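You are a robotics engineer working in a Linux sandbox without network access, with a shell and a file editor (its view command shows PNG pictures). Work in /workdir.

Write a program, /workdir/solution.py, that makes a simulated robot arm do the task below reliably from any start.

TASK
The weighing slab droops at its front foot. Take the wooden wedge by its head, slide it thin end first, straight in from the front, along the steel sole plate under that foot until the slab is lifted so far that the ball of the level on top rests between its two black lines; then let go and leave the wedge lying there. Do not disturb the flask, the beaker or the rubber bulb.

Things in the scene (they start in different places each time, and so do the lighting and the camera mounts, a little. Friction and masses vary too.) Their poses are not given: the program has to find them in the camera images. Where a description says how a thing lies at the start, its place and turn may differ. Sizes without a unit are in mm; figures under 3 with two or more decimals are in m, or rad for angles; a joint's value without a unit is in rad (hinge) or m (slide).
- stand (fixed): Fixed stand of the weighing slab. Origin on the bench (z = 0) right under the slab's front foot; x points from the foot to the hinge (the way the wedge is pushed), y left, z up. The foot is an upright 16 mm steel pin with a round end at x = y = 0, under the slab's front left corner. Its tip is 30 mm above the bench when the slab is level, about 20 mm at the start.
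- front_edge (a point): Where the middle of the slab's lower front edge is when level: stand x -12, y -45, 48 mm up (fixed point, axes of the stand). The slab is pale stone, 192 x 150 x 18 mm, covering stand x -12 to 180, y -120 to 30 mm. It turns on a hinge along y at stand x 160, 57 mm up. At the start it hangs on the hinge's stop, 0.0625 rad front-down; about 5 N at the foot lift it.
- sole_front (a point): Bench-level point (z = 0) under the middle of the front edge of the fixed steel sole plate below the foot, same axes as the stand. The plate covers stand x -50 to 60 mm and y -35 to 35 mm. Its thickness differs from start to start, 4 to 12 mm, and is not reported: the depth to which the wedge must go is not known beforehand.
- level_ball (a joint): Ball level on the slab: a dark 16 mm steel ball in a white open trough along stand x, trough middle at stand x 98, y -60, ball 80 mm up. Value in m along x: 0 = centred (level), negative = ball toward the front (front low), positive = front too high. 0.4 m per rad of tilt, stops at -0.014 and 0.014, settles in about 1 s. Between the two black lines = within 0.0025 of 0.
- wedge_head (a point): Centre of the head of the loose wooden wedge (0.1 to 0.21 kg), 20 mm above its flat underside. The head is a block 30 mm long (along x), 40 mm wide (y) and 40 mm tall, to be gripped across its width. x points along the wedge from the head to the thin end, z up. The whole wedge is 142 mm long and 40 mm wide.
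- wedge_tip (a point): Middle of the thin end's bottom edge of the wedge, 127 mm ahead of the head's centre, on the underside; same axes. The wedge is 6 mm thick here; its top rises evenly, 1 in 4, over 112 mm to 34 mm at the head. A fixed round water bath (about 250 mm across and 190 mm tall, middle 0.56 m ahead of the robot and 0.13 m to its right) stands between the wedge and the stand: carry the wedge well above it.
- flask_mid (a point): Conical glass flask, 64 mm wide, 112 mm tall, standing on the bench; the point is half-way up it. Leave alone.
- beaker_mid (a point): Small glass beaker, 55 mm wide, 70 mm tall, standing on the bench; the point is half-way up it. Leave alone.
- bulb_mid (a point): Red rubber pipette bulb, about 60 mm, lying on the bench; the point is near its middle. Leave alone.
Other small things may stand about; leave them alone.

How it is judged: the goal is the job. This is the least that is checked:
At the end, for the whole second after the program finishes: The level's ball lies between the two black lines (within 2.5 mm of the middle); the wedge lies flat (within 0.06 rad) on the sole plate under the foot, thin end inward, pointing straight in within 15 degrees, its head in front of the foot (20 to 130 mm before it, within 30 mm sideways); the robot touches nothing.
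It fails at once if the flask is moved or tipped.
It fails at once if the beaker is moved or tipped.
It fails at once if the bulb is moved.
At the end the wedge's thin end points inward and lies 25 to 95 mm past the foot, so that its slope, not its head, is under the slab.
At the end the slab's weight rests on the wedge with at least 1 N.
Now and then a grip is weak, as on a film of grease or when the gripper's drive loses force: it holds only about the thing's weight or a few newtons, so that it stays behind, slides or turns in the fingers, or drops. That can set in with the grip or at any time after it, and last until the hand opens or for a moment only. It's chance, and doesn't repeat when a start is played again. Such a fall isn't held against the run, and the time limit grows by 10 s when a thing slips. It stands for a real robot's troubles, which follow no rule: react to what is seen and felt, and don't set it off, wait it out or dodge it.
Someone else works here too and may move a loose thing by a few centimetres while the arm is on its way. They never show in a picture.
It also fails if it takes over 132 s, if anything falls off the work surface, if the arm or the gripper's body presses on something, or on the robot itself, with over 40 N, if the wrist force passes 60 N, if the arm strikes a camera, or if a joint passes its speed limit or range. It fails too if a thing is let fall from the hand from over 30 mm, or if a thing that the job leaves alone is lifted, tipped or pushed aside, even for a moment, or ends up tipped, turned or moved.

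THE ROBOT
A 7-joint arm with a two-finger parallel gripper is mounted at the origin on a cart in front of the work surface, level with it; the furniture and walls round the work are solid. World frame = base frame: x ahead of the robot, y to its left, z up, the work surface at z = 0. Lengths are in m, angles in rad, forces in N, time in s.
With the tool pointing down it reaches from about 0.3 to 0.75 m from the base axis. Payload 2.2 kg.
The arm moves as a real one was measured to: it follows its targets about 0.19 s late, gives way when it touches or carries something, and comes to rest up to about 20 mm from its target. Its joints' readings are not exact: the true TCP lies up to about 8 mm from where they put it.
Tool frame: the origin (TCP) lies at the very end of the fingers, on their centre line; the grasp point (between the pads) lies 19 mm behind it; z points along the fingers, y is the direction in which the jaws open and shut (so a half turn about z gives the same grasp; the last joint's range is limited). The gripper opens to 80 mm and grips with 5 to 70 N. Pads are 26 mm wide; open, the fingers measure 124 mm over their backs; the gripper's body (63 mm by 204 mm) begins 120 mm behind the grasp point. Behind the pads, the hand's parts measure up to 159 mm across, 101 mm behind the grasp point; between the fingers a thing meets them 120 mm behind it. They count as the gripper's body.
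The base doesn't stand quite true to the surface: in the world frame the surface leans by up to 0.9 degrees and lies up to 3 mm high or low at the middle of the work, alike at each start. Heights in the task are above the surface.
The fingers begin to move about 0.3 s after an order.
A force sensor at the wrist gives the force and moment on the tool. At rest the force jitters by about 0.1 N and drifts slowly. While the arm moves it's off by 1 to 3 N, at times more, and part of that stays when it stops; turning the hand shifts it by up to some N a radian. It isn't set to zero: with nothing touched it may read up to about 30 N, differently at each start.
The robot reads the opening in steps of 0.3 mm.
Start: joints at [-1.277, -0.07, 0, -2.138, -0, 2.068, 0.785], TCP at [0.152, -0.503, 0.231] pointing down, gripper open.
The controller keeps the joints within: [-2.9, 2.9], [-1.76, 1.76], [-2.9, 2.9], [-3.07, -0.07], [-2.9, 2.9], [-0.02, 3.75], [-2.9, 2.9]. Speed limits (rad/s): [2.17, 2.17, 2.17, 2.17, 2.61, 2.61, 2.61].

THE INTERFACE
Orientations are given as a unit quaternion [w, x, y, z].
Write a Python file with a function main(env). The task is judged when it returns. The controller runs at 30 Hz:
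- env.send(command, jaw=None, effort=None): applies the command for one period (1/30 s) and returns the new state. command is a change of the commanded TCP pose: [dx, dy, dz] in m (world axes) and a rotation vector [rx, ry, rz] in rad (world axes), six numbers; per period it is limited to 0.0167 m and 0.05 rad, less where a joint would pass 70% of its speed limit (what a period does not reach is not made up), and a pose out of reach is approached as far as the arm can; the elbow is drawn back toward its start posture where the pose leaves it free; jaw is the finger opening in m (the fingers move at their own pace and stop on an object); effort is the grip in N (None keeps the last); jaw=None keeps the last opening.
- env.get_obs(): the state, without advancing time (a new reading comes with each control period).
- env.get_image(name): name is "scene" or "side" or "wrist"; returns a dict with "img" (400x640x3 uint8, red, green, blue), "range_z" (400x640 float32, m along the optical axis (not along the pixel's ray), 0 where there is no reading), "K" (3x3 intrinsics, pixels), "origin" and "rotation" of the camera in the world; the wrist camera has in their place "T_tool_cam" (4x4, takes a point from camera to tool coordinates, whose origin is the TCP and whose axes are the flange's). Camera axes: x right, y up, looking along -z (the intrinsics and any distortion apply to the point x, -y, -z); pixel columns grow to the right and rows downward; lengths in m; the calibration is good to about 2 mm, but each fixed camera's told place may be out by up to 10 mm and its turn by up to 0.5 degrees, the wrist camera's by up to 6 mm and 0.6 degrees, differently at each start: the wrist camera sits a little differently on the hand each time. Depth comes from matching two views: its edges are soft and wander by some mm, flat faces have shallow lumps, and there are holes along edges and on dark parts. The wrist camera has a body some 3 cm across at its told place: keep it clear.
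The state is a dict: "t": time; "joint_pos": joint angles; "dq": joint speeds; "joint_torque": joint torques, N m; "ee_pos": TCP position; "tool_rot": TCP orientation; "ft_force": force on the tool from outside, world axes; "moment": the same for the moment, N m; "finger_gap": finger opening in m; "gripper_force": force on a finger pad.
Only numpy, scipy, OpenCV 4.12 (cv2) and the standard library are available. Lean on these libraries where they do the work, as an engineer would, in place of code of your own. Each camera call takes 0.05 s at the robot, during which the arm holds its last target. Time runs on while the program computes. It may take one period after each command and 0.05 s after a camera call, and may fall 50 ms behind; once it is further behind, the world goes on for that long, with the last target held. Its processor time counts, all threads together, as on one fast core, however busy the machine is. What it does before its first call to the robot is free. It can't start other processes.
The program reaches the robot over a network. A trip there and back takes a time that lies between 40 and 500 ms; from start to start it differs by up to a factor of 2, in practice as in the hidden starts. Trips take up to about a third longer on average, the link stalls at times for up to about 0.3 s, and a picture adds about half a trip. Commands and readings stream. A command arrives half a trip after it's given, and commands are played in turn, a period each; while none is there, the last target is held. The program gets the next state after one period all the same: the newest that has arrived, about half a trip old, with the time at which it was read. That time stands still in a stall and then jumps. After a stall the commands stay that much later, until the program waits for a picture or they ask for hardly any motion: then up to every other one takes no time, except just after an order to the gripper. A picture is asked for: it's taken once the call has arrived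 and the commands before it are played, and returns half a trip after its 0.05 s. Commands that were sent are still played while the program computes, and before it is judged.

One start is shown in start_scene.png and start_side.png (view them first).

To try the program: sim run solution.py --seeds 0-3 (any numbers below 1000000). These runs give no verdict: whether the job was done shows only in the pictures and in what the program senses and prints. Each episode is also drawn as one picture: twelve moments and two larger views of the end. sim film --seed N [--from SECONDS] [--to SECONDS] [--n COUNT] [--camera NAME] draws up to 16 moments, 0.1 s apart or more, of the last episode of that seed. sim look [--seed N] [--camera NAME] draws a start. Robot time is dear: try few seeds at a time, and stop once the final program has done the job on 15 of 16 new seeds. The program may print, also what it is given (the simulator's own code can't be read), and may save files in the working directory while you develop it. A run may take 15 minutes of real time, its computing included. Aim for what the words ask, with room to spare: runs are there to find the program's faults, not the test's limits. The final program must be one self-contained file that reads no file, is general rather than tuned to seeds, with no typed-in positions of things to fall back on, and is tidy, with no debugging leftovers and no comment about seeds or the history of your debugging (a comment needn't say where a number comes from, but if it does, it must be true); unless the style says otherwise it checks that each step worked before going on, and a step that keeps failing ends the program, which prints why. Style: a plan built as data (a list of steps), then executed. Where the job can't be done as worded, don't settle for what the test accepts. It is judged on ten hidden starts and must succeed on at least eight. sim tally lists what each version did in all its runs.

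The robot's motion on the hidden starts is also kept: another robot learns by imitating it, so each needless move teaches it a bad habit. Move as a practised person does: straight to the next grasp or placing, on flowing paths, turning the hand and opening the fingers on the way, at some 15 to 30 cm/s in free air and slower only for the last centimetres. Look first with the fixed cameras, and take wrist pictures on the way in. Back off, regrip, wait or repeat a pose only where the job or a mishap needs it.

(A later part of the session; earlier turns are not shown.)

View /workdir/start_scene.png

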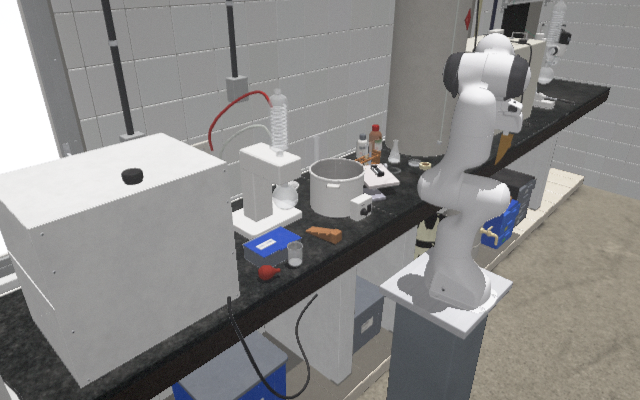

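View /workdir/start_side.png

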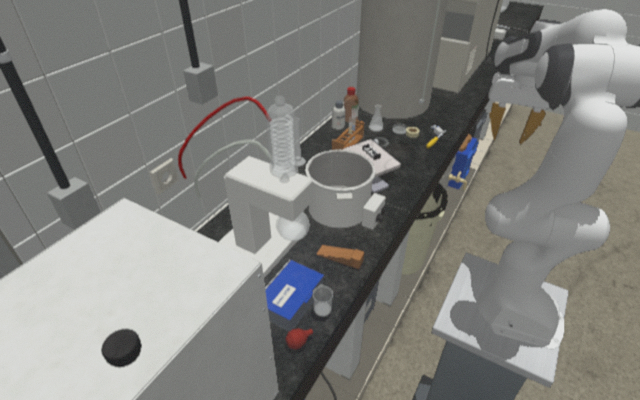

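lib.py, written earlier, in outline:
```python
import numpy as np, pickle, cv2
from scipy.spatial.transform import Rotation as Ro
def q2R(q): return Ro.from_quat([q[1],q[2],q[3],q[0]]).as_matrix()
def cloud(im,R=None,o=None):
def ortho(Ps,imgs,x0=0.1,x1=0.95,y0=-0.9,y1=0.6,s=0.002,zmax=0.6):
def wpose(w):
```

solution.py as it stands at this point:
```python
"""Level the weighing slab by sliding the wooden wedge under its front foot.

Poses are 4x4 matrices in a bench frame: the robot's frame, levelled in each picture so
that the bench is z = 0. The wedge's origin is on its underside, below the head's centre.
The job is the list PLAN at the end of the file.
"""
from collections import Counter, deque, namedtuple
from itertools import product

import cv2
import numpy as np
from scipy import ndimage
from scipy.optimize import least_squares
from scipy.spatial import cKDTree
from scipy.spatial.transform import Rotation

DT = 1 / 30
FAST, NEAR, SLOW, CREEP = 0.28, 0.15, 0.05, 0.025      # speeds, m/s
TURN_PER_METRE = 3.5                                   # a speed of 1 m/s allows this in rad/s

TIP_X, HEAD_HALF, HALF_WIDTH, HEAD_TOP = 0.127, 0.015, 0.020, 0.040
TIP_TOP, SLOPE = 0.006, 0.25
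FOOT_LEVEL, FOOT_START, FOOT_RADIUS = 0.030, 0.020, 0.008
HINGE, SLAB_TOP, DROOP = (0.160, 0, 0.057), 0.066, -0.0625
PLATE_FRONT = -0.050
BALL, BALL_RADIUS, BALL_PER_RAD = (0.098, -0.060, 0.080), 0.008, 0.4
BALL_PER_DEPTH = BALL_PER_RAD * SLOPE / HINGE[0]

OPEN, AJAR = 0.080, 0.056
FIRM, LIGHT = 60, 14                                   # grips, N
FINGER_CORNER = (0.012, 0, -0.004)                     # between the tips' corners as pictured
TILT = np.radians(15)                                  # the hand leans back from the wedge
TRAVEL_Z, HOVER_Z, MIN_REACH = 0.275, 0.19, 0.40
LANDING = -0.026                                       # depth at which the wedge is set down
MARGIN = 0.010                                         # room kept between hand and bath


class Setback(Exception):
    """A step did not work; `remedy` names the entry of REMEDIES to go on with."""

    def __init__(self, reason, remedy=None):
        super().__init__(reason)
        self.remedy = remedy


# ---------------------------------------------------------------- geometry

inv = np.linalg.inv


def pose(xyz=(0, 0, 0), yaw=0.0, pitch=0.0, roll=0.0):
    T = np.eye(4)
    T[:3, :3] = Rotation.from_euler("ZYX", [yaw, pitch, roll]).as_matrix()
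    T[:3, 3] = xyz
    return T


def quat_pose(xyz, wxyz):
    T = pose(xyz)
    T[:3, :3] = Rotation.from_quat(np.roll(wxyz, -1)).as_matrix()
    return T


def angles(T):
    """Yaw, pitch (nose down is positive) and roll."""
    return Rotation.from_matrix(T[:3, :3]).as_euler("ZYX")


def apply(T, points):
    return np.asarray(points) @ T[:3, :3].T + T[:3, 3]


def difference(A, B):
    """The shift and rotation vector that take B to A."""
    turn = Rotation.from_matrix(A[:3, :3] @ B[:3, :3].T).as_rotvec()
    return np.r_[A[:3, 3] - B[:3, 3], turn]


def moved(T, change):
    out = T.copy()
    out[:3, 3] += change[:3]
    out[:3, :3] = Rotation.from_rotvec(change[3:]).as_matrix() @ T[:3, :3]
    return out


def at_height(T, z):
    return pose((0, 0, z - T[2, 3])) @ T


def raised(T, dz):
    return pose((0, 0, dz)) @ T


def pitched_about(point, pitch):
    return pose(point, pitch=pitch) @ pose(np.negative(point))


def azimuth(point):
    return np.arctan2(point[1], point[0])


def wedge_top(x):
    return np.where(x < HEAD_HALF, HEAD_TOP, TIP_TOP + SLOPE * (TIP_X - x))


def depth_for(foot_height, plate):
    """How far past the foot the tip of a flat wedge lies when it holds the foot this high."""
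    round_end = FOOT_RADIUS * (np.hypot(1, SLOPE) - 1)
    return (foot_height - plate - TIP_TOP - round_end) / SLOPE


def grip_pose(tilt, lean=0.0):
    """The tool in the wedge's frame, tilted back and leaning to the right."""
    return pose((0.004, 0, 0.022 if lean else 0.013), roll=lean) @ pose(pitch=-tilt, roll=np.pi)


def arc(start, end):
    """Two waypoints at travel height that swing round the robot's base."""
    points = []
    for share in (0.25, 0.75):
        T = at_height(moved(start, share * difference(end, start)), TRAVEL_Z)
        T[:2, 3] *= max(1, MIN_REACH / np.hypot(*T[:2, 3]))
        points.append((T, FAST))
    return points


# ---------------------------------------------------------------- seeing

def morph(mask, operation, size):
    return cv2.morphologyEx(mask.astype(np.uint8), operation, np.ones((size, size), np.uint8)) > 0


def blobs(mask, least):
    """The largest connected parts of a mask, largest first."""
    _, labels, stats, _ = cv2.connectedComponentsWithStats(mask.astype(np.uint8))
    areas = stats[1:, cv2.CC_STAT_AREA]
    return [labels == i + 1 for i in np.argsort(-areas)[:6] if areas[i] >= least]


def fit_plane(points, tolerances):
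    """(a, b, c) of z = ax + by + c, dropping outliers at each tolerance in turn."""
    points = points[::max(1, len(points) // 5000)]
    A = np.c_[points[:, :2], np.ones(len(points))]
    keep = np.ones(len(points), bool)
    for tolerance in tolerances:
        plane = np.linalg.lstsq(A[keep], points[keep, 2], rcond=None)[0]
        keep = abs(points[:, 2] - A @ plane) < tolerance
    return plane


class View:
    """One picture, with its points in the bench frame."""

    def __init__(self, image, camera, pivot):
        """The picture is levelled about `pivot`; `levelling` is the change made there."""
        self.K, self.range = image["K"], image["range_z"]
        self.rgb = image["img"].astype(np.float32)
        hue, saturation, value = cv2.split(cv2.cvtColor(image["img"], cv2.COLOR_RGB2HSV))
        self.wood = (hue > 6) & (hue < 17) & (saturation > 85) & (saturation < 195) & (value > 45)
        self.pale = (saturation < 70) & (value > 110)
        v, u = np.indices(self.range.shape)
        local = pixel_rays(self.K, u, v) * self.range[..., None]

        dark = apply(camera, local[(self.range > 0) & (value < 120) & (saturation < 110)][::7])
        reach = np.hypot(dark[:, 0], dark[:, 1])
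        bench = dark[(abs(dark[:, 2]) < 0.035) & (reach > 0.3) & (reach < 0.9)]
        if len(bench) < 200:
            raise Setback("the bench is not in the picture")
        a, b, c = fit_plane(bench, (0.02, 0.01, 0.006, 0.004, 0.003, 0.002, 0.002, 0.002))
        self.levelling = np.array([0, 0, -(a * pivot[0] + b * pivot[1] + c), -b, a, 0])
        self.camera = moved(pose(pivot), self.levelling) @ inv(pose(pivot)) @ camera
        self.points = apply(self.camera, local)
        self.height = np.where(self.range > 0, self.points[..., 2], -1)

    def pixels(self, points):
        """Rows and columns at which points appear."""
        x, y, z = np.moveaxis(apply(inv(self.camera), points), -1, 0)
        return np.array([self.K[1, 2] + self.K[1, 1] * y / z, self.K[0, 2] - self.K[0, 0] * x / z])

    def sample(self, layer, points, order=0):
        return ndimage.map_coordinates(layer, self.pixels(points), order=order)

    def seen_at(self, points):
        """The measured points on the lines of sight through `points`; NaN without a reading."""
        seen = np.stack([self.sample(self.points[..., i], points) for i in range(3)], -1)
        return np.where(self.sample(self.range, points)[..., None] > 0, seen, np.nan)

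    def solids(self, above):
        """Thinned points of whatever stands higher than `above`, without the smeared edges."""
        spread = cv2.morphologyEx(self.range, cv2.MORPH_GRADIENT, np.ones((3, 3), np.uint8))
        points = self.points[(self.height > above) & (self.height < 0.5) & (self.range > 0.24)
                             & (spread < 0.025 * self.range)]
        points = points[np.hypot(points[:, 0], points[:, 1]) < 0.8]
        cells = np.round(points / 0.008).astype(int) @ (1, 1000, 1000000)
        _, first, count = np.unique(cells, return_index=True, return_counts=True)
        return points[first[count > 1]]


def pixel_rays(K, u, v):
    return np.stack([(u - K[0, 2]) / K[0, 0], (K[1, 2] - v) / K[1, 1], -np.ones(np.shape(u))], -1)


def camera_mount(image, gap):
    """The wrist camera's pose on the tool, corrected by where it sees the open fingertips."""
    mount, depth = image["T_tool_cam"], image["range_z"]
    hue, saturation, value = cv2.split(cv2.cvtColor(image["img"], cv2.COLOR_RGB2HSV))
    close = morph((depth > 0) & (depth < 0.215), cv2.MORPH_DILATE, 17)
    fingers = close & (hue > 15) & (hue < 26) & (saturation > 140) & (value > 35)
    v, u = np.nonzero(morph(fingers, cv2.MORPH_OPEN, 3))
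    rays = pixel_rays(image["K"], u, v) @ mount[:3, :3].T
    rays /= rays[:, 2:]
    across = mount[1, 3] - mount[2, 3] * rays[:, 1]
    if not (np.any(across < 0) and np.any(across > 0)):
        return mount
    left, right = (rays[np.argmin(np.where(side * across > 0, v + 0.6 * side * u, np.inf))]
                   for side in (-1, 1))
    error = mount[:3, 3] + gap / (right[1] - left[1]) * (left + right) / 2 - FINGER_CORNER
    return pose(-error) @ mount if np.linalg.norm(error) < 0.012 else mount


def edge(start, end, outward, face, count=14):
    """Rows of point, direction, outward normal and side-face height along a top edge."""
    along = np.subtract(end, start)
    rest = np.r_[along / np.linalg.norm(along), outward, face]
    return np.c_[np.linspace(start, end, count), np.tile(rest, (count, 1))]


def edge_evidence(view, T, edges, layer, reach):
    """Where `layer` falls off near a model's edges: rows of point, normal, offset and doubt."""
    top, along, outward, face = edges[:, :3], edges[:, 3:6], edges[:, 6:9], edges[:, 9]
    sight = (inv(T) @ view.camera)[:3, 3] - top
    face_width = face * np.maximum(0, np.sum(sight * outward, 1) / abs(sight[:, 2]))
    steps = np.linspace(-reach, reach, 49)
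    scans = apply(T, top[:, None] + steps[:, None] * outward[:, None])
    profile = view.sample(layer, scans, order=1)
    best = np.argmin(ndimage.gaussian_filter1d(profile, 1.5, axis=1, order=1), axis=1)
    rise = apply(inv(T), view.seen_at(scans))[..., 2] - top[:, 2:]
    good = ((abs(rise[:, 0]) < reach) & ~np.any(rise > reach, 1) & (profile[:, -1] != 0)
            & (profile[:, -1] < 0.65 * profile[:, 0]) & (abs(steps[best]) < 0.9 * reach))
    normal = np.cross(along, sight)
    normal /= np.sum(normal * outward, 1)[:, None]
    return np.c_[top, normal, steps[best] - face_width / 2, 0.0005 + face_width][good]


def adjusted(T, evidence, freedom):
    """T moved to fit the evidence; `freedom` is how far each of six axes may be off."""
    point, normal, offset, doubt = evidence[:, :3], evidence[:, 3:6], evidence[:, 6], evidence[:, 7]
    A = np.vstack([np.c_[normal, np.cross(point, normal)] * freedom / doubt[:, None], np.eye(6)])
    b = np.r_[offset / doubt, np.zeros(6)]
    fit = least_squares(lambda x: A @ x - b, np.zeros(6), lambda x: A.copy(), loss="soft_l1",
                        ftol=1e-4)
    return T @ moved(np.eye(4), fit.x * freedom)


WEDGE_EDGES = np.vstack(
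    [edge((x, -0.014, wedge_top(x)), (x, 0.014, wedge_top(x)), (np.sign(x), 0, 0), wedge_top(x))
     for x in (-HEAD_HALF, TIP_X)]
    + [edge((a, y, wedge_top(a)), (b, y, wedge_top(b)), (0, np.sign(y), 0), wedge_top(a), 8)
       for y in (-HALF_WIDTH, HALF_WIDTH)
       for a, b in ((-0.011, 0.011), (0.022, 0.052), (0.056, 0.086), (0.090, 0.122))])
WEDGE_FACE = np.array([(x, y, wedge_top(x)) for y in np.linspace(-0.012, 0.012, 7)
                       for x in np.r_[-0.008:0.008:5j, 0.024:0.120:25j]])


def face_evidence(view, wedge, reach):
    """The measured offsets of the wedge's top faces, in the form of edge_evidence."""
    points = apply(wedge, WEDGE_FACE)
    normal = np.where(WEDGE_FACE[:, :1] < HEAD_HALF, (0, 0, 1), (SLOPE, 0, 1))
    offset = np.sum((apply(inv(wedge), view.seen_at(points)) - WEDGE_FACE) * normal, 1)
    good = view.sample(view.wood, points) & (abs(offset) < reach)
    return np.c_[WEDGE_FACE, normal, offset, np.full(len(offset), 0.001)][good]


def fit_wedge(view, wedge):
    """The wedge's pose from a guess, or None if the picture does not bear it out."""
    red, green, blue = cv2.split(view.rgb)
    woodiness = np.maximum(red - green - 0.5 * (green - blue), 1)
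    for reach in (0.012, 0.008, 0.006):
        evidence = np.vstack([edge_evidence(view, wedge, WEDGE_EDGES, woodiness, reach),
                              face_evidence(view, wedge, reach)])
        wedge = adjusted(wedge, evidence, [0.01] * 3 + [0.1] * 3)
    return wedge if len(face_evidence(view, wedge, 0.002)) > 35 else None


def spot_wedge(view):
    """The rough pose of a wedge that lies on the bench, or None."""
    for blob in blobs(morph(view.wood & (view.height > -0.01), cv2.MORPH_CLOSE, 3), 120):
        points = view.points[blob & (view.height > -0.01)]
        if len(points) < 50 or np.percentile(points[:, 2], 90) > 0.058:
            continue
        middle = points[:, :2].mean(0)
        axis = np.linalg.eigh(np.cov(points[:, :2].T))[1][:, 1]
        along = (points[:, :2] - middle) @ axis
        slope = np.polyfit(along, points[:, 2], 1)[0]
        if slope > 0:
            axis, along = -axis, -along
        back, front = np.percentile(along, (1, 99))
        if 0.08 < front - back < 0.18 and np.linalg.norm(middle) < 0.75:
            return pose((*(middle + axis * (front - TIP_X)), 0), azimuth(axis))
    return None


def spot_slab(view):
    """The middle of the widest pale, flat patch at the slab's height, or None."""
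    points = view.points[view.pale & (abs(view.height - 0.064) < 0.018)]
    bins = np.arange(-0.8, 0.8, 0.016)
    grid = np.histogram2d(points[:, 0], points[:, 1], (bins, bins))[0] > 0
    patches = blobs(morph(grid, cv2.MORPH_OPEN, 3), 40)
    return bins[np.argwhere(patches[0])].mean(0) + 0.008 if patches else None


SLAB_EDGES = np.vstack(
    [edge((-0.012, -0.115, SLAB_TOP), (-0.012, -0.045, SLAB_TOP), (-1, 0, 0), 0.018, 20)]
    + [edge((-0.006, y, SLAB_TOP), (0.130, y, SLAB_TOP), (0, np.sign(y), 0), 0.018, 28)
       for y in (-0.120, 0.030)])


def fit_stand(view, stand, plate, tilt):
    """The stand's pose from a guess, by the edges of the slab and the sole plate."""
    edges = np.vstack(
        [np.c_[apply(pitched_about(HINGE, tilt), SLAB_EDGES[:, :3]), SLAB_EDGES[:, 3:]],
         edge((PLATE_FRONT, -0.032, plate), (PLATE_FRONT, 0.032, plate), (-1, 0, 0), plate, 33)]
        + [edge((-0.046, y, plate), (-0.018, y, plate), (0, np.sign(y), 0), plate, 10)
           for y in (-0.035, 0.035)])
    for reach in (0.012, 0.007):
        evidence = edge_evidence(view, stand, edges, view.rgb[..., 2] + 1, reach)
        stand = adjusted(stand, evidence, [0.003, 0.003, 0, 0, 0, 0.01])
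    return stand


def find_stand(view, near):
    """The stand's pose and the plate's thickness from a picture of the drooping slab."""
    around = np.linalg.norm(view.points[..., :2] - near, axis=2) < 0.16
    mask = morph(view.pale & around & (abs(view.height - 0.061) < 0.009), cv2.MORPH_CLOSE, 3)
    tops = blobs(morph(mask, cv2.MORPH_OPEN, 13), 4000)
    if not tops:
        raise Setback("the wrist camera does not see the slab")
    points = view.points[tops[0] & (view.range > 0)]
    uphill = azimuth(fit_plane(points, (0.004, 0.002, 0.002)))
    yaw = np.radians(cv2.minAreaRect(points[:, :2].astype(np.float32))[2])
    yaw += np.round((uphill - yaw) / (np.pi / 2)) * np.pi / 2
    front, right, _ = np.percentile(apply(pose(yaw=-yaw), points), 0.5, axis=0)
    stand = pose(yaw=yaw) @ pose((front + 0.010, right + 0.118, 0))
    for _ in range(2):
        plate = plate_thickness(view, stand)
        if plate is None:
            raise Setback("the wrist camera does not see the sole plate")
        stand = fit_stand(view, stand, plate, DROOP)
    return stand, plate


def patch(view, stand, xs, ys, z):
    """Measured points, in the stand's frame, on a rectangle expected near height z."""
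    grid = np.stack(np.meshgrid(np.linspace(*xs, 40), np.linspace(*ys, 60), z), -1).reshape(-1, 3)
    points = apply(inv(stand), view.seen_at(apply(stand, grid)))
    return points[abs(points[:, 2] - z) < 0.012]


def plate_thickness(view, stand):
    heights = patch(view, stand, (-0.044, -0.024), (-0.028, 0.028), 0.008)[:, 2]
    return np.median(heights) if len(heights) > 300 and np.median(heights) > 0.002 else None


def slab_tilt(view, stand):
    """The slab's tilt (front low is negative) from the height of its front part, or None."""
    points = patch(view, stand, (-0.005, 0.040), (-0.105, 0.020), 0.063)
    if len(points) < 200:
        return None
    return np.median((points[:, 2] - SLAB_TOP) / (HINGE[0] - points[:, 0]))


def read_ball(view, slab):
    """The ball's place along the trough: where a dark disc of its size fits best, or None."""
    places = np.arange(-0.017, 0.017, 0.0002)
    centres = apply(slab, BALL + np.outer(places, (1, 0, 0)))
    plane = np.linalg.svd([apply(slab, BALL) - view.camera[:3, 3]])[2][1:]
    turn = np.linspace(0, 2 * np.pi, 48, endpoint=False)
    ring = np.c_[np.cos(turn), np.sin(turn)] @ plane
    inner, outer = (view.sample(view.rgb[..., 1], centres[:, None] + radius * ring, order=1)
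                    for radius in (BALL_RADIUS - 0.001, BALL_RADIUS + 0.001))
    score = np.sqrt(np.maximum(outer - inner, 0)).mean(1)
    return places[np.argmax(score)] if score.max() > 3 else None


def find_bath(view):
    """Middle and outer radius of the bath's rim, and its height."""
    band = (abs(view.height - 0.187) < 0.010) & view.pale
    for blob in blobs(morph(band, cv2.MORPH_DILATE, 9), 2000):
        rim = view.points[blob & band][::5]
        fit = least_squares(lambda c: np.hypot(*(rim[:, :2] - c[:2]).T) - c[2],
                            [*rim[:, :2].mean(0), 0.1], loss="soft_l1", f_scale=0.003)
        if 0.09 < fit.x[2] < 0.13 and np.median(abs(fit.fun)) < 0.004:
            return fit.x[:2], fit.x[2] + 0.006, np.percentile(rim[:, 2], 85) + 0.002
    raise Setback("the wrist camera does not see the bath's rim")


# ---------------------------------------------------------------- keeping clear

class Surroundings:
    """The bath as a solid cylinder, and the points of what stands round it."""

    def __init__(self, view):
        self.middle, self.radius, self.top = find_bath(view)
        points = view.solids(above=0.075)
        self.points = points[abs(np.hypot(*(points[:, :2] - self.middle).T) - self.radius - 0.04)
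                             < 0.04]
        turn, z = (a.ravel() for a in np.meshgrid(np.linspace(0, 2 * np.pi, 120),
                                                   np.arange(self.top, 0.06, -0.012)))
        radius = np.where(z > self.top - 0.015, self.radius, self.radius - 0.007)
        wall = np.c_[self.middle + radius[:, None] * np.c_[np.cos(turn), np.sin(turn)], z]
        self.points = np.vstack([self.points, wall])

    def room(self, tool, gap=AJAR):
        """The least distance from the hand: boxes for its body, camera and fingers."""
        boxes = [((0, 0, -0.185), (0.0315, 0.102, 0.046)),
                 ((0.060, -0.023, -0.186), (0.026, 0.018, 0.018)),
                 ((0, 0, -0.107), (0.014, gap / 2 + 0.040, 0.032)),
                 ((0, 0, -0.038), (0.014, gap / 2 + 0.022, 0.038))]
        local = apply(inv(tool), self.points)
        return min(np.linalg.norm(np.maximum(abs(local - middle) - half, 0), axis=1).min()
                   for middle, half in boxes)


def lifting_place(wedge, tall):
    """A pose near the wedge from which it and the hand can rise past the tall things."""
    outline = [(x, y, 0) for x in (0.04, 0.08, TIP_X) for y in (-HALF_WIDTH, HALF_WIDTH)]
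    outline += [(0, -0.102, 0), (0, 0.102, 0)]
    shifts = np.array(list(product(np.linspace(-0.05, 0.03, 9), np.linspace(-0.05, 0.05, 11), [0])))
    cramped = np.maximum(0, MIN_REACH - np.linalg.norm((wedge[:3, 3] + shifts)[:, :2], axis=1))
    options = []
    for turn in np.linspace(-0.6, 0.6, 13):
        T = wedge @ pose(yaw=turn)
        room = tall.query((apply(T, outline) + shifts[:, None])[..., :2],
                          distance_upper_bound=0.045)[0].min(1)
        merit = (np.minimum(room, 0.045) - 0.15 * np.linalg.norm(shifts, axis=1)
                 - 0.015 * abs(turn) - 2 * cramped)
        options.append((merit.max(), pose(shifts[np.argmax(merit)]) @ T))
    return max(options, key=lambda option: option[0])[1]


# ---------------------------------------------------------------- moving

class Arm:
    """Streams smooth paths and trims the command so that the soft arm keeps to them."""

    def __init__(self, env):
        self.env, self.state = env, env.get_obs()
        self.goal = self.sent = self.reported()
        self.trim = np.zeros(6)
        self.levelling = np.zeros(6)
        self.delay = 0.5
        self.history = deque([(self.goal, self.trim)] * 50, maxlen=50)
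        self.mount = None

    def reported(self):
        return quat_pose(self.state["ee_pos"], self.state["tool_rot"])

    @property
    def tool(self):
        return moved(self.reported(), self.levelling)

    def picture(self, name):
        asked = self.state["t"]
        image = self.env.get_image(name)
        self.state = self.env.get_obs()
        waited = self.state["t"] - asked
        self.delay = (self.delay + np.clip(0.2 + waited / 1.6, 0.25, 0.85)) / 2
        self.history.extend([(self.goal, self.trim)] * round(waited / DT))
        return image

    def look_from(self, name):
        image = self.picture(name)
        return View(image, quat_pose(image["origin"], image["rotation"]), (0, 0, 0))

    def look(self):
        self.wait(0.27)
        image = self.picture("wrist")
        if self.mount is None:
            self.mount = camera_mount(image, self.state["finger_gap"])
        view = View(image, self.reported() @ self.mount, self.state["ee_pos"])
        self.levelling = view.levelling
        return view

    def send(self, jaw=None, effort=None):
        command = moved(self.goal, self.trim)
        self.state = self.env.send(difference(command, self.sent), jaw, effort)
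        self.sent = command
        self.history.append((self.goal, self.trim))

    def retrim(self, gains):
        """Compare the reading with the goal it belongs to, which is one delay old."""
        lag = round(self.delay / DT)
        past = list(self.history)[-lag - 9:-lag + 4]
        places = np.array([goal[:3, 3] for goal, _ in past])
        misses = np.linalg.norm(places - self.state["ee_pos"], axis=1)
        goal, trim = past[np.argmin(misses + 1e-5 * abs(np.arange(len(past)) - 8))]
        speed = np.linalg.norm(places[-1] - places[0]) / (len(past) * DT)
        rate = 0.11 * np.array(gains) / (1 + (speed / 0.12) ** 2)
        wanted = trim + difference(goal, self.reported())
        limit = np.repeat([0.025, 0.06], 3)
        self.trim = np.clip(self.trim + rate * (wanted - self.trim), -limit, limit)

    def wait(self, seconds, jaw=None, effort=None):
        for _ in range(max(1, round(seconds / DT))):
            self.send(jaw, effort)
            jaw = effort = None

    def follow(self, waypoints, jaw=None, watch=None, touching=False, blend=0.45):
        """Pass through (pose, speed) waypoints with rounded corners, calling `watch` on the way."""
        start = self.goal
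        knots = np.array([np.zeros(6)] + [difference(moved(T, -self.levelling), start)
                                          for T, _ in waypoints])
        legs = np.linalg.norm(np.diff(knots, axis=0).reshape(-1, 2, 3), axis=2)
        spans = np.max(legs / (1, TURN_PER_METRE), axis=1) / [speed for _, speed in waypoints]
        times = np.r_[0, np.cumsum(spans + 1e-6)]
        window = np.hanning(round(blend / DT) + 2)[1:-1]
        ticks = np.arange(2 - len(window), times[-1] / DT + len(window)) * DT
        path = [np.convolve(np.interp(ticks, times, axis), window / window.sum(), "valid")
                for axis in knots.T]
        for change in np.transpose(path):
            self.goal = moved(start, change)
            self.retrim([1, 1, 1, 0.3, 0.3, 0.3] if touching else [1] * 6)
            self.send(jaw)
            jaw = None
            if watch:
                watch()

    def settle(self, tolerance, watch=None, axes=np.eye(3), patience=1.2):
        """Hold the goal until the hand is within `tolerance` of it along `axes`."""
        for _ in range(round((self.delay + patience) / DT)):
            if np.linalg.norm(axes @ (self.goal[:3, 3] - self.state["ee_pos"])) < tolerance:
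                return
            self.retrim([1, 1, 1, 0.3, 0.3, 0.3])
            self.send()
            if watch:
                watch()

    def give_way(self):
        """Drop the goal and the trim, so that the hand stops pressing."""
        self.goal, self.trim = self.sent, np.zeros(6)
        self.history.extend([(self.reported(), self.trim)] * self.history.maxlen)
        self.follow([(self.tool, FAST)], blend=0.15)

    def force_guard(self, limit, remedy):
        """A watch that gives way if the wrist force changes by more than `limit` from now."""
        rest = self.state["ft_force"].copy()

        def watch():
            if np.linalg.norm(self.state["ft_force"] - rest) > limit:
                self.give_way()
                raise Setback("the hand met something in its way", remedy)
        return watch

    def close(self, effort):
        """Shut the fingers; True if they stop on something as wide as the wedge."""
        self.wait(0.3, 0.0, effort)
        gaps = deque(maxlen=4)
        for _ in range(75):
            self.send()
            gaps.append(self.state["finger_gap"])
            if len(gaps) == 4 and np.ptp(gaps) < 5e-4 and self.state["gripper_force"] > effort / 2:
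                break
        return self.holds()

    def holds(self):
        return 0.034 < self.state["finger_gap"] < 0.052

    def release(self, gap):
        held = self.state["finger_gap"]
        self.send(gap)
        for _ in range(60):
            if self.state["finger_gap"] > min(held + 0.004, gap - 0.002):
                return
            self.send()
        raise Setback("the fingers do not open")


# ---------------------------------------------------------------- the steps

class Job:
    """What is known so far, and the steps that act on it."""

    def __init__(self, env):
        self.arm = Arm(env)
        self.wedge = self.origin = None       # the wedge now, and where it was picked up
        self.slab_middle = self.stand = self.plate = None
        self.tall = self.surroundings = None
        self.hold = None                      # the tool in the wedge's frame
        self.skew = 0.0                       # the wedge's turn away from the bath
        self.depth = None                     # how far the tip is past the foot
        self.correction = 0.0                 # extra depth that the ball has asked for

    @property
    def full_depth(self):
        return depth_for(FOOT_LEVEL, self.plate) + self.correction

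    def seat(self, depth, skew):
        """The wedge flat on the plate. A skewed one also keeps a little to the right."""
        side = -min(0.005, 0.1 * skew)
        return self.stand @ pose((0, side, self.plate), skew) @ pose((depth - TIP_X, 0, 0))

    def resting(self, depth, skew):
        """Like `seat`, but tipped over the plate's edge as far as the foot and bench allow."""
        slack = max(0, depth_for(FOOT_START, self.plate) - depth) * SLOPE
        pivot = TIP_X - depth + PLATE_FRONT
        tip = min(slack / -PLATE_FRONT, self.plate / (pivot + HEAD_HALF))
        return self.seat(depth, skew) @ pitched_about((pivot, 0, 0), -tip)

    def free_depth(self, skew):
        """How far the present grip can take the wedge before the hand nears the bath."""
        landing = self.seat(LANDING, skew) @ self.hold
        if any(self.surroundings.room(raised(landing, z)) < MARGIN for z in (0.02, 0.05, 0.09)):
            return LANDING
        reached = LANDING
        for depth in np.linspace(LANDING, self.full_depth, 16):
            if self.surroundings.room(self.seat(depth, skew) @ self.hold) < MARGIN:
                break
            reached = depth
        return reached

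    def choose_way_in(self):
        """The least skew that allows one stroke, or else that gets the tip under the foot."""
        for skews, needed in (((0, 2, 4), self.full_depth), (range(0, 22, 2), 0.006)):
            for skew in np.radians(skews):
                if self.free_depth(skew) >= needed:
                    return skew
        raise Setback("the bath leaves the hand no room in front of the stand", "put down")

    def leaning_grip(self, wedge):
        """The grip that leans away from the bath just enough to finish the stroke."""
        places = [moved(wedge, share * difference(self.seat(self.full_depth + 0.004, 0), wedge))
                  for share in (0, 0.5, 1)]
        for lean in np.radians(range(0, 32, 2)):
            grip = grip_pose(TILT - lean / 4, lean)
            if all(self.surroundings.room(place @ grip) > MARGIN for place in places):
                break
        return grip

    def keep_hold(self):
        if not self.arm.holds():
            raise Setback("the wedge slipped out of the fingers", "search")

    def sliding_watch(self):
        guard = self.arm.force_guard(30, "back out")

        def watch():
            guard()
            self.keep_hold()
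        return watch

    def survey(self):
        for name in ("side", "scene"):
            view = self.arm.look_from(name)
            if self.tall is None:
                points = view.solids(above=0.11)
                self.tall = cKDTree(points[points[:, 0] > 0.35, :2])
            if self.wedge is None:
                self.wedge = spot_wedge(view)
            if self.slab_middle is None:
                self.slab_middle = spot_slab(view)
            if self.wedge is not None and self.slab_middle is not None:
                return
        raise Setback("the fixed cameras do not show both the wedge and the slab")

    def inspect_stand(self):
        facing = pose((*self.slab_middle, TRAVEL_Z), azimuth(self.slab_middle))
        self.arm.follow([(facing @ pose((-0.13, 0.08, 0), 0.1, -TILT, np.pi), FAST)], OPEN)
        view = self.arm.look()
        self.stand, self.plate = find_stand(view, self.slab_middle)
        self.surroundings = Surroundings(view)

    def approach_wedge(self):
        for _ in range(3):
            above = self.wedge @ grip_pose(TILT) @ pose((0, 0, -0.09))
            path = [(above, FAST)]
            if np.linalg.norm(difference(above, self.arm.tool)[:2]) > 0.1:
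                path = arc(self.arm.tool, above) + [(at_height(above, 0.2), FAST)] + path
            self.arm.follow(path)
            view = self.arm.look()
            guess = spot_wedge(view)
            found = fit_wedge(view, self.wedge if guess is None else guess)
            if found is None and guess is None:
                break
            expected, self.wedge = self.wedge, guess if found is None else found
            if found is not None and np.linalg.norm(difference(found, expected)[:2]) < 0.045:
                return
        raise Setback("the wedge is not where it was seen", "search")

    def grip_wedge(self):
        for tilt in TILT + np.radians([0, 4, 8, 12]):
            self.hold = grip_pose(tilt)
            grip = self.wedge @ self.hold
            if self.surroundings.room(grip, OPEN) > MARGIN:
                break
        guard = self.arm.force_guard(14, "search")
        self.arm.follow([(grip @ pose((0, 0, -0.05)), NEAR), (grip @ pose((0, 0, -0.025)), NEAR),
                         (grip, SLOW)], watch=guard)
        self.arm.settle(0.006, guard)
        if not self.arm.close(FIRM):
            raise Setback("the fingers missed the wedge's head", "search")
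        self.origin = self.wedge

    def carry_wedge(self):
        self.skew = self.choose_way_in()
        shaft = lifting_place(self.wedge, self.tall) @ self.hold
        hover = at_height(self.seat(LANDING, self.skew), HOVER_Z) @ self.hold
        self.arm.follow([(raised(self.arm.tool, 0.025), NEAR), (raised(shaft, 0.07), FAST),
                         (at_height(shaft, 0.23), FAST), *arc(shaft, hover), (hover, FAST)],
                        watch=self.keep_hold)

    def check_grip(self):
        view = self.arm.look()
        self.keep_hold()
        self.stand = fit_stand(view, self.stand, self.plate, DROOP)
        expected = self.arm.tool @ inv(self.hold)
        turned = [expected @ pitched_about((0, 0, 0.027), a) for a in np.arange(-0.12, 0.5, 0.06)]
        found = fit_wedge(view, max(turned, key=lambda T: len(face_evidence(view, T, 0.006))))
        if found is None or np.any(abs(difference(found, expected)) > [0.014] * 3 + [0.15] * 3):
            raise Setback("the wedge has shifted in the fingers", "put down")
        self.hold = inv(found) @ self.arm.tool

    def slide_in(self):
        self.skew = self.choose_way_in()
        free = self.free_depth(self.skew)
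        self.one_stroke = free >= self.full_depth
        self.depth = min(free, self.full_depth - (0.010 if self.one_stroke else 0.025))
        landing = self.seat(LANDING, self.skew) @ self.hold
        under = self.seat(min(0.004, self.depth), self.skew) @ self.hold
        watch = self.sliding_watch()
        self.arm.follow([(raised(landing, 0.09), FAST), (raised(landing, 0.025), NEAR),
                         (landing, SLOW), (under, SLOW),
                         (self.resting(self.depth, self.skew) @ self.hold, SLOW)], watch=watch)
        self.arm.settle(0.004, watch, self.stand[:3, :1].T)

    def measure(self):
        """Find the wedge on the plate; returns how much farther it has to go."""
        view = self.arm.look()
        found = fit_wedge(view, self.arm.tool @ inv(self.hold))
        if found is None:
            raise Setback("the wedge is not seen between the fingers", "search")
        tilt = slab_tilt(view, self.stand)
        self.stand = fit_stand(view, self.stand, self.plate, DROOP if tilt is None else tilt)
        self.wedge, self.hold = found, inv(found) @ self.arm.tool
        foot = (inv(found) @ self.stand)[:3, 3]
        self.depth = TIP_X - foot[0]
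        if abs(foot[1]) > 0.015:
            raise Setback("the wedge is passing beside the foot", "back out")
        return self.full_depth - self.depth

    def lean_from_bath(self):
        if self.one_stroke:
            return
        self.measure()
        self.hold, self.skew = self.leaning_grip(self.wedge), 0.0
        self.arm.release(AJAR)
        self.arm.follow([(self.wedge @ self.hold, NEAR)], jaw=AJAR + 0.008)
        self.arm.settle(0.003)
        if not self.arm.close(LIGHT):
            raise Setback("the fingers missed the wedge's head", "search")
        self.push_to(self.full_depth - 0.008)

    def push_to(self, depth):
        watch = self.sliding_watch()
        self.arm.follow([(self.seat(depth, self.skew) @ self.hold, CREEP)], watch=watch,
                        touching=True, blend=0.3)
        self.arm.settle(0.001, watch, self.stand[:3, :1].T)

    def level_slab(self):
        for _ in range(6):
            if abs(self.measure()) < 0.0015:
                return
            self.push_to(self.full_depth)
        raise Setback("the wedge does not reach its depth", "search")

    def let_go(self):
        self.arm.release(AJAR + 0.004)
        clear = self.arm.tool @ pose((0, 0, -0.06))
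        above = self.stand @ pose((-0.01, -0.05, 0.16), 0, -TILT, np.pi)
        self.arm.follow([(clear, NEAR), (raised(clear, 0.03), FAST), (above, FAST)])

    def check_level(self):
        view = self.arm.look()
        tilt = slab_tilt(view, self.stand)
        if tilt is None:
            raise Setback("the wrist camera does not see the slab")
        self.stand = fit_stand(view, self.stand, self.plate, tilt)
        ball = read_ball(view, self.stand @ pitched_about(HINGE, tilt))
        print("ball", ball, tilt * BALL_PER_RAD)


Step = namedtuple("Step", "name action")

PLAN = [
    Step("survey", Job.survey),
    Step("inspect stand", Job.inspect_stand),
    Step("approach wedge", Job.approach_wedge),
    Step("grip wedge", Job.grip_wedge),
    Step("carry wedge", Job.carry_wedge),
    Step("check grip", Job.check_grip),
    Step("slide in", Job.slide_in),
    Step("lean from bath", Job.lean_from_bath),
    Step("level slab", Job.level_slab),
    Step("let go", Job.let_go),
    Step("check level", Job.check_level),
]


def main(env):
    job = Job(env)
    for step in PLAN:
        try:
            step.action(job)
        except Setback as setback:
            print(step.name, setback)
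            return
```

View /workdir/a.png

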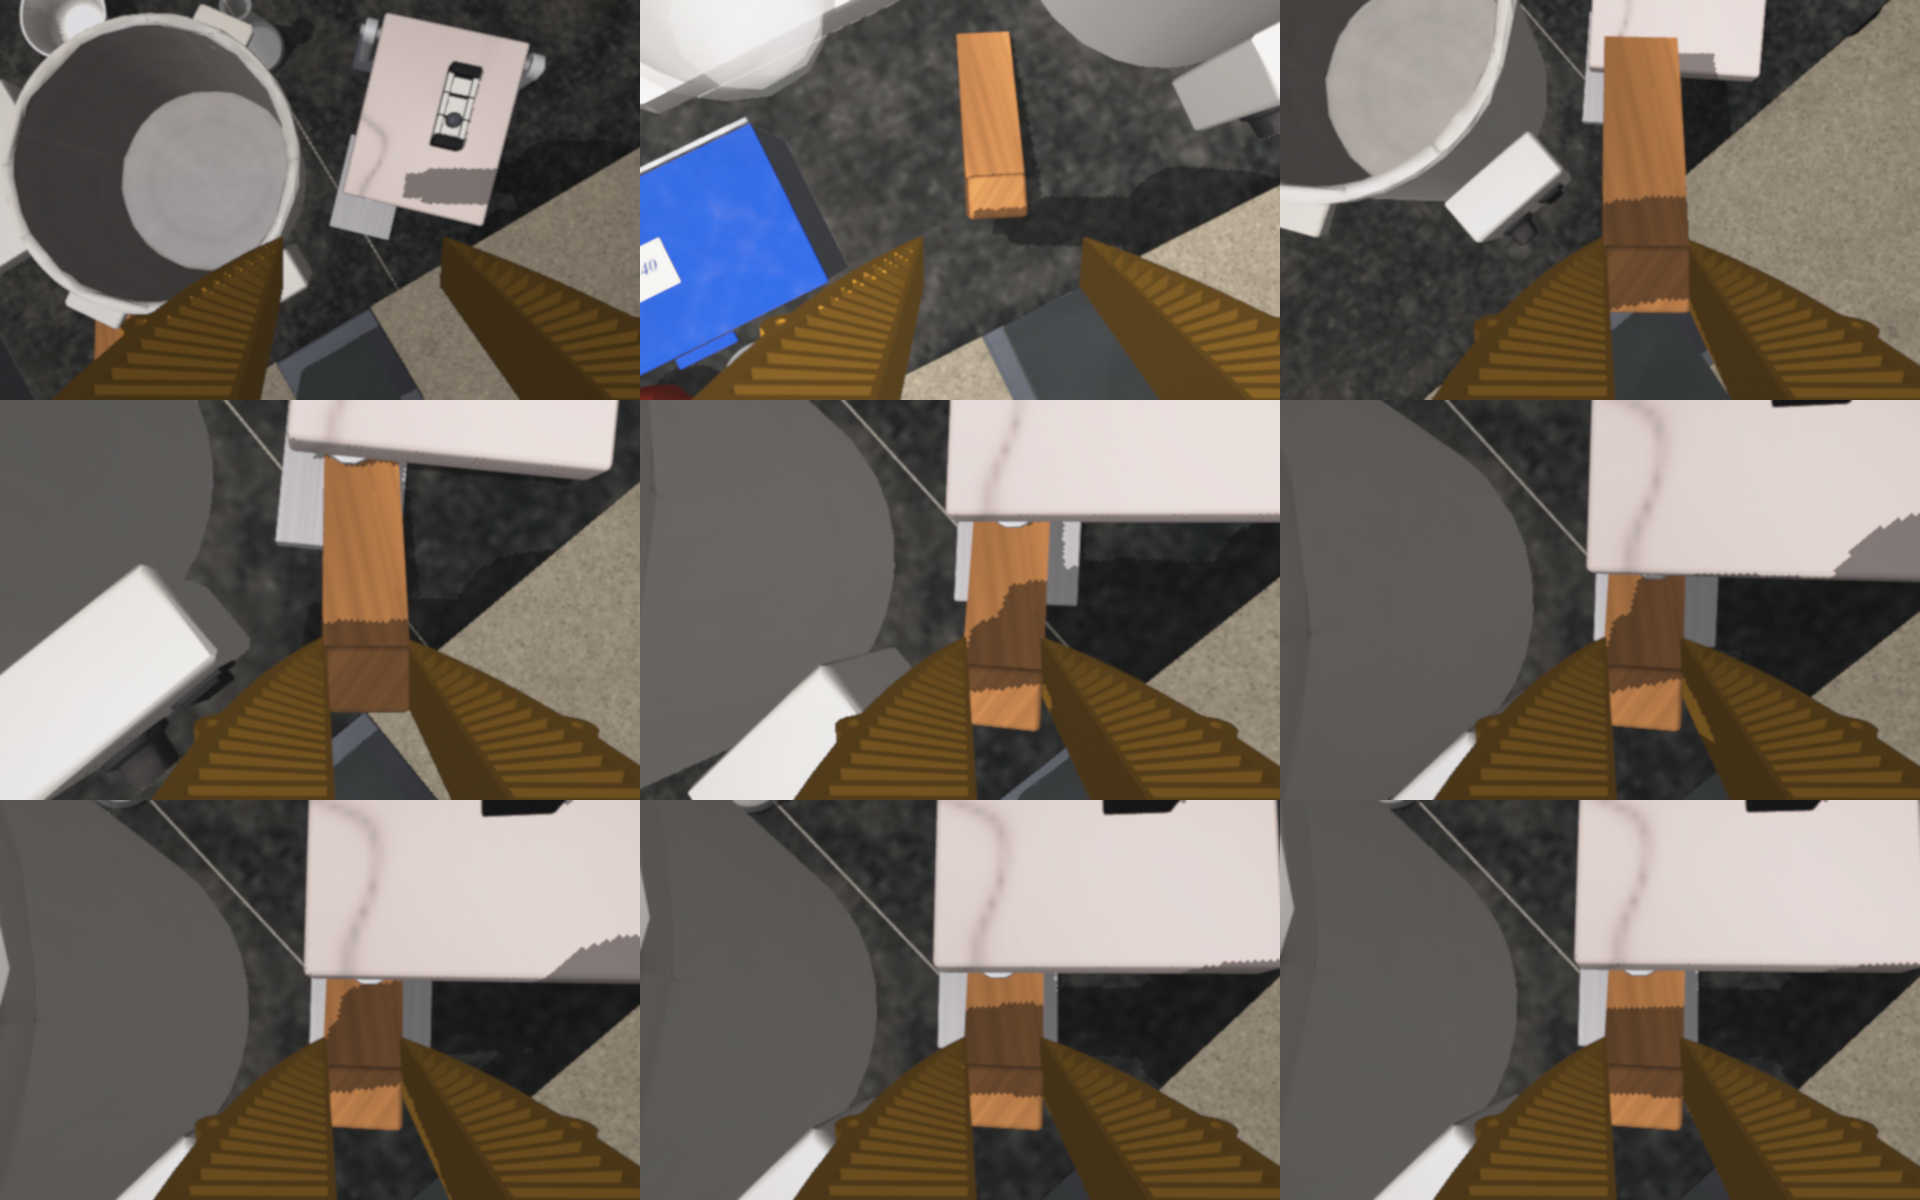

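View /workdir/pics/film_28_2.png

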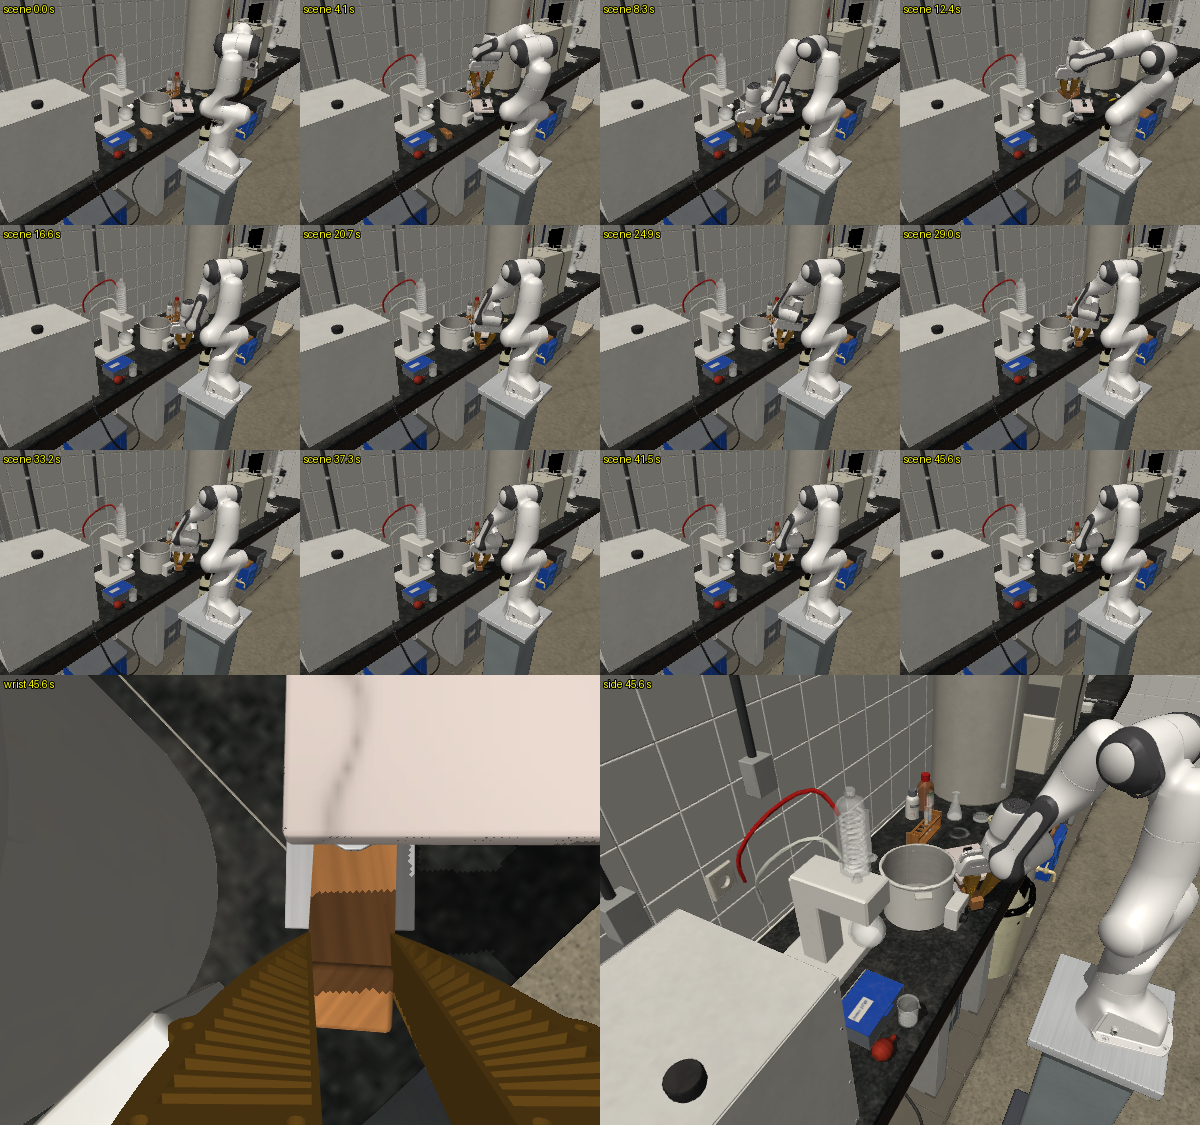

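```bash
cd /workdir; cat > idn.py <<'E'
from solution import *
from lib import fk,keys
import pickle,glob
np.set_printoptions(precision=4,suppress=True,linewidth=190)
def jac(q):
    F,Ts=fk(q,.2053,True);return np.array([np.r_[np.cross(t[:3,2],F[:3,3]-t[:3,3]),t[:3,2]] for t in Ts]).T
data=[]
def add(cmds,states,rest):
    s=np.zeros(7);q=states[0]['joint_pos']
    for i,(c,o) in enumerate(zip(cmds,states)):
        s=np.clip(s+(o['joint_pos']-q)/.004,-1,1);q=o['joint_pos']
        if i in rest:data.append((jac(q),s.copy(),difference(cmds[i-1],quat_pose(o['ee_pos'],o['tool_rot']))))
for f in glob.glob('d/q_*')[:1]+glob.glob('d/r_*')[:0]:
    d=pickle.load(open(f,'rb'));L=d['log'];add([quat_pose(p,np.roll(q,1)) for p,q,o in L]+[0],[l[2] for l in L]+[d['w'][2]['obs']],{79,152,231})
for f in glob.glob('d/s_*'):
    d=pickle.load(open(f,'rb'));L=d['log'];add([moved(l[0],l[1]) for l in L],[l[3] for l in L],{i for n,i in d['ev'] if n in('inspect stand','approach wedge','grip wedge','check grip')})
W=np.array([1,1,1,.25,.25,.25])
def m1(p,J,s):return J@(p[:7]*s)+np.r_[p[7:10],0,0,0]
def m2(p,J,s):return J@np.linalg.solve(np.diag([40,30,50,25,35,25,10.])+J.T@np.diag(np.repeat(abs(p[10:12]),3))@J,p[:7]*s)+np.r_[p[7:10],0,0,0]
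print(len(data),np.sqrt(np.mean([e**2 for _,_,e in data],0)))
for m,p0 in((m1,np.zeros(10)),(m2,np.r_[np.ones(7)*.5,0,0,0,400,15])):
    r=least_squares(lambda p:np.concatenate([(m(p,J,s)-e)*W for J,s,e in data]),p0,x_scale='jac');print(r.x,np.sqrt((r.fun.reshape(-1,6)**2).mean(0))/W)
for (J,s,e),x in zip(data[:20],r.fun.reshape(-1,6)/W):print(s.round(1),e,x)
E
python3 idn.py
```

```text
11 [0.0044 0.0047 0.0026 0.0131 0.0084 0.0112]
[ 0.0019 -0.0002  0.0019 -0.0011  0.0068  0.0134  0.014   0.0001  0.0013 -0.    ] [0.0024 0.0029 0.0015 0.005  0.0042 0.0066]
[ 0.0587  0.0665  0.2478 -0.0062  0.365   0.5223  0.3388  0.0021  0.0018  0.0023 -0.      7.844 ] [0.0024 0.0024 0.0015 0.0064 0.0032 0.0074]
[ 1. -1. -1. -1.  1.  1. -1.] [-0.0007  0.0009  0.0036 -0.0154 -0.006   0.0146] [ 0.0019 -0.0034 -0.0006  0.0042 -0.0018 -0.0067]
[ 1. -1. -1. -1.  1. -1. -1.] [-0.0047  0.0031  0.0011  0.0012  0.0072 -0.0021] [ 0.0042  0.0008  0.0012  0.0069 -0.0026  0.0186]
[ 1.  1.  1. -1.  1.  1.  1.] [ 0.0048  0.0086  0.0017  0.0151 -0.0098 -0.0149] [-0.0008 -0.0043  0.0009 -0.0074 -0.0009  0.0003]
[ 1. -1. -1. -1.  1.  1. -1.] [ 0.0023 -0.0009  0.0024 -0.0085 -0.0077  0.0095] [ 0.0017 -0.0005  0.0004  0.0064 -0.0058  0.0029]
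[ 1.  1.  1. -1.  1.  1. -1.] [ 0.0052  0.0042  0.0025  0.0024 -0.011   0.0014] [-0.0011 -0.0018 -0.0007 -0.0014  0.0014  0.0125]
[ 1.  1. -1.  1. -1.  1.  1.] [ 0.0064  0.0049 -0.0009  0.0107 -0.0061 -0.0105] [-0.0037  0.0002  0.0032 -0.0005 -0.0027  0.0008]
[-1.  1. -1. -1. -1.  1. -1.] [ 0.0012 -0.0068  0.0044 -0.0243 -0.0056  0.0131] [ 0.0011  0.0034 -0.0028  0.0127  0.0001  0.0011]
[ 1. -1.  1. -1.  1.  1. -1.] [ 0.0036 -0.0017  0.0027 -0.009  -0.0056  0.0102] [ 0.0022  0.0038 -0.0002  0.0056 -0.0066  0.0063]
[-0.4  1.  -0.9 -1.  -1.   1.   1. ] [ 0.0058  0.0038  0.0015  0.0042 -0.0138 -0.0101] [-0.0016 -0.0007 -0.0001  0.0013  0.0015 -0.    ]
[ 1.   1.  -1.   1.   0.3  1.   1. ] [ 0.0059  0.0057  0.0001  0.0155 -0.0062 -0.0102] [-0.004   0.0006  0.001   0.0011 -0.0001 -0.0028]
[-1.  1. -1. -1. -1.  1. -1.] [ 0.0029 -0.0049  0.0038 -0.0173 -0.0095  0.0162] [ 0.0008  0.0021 -0.0017  0.0097  0.0031  0.0002]
```

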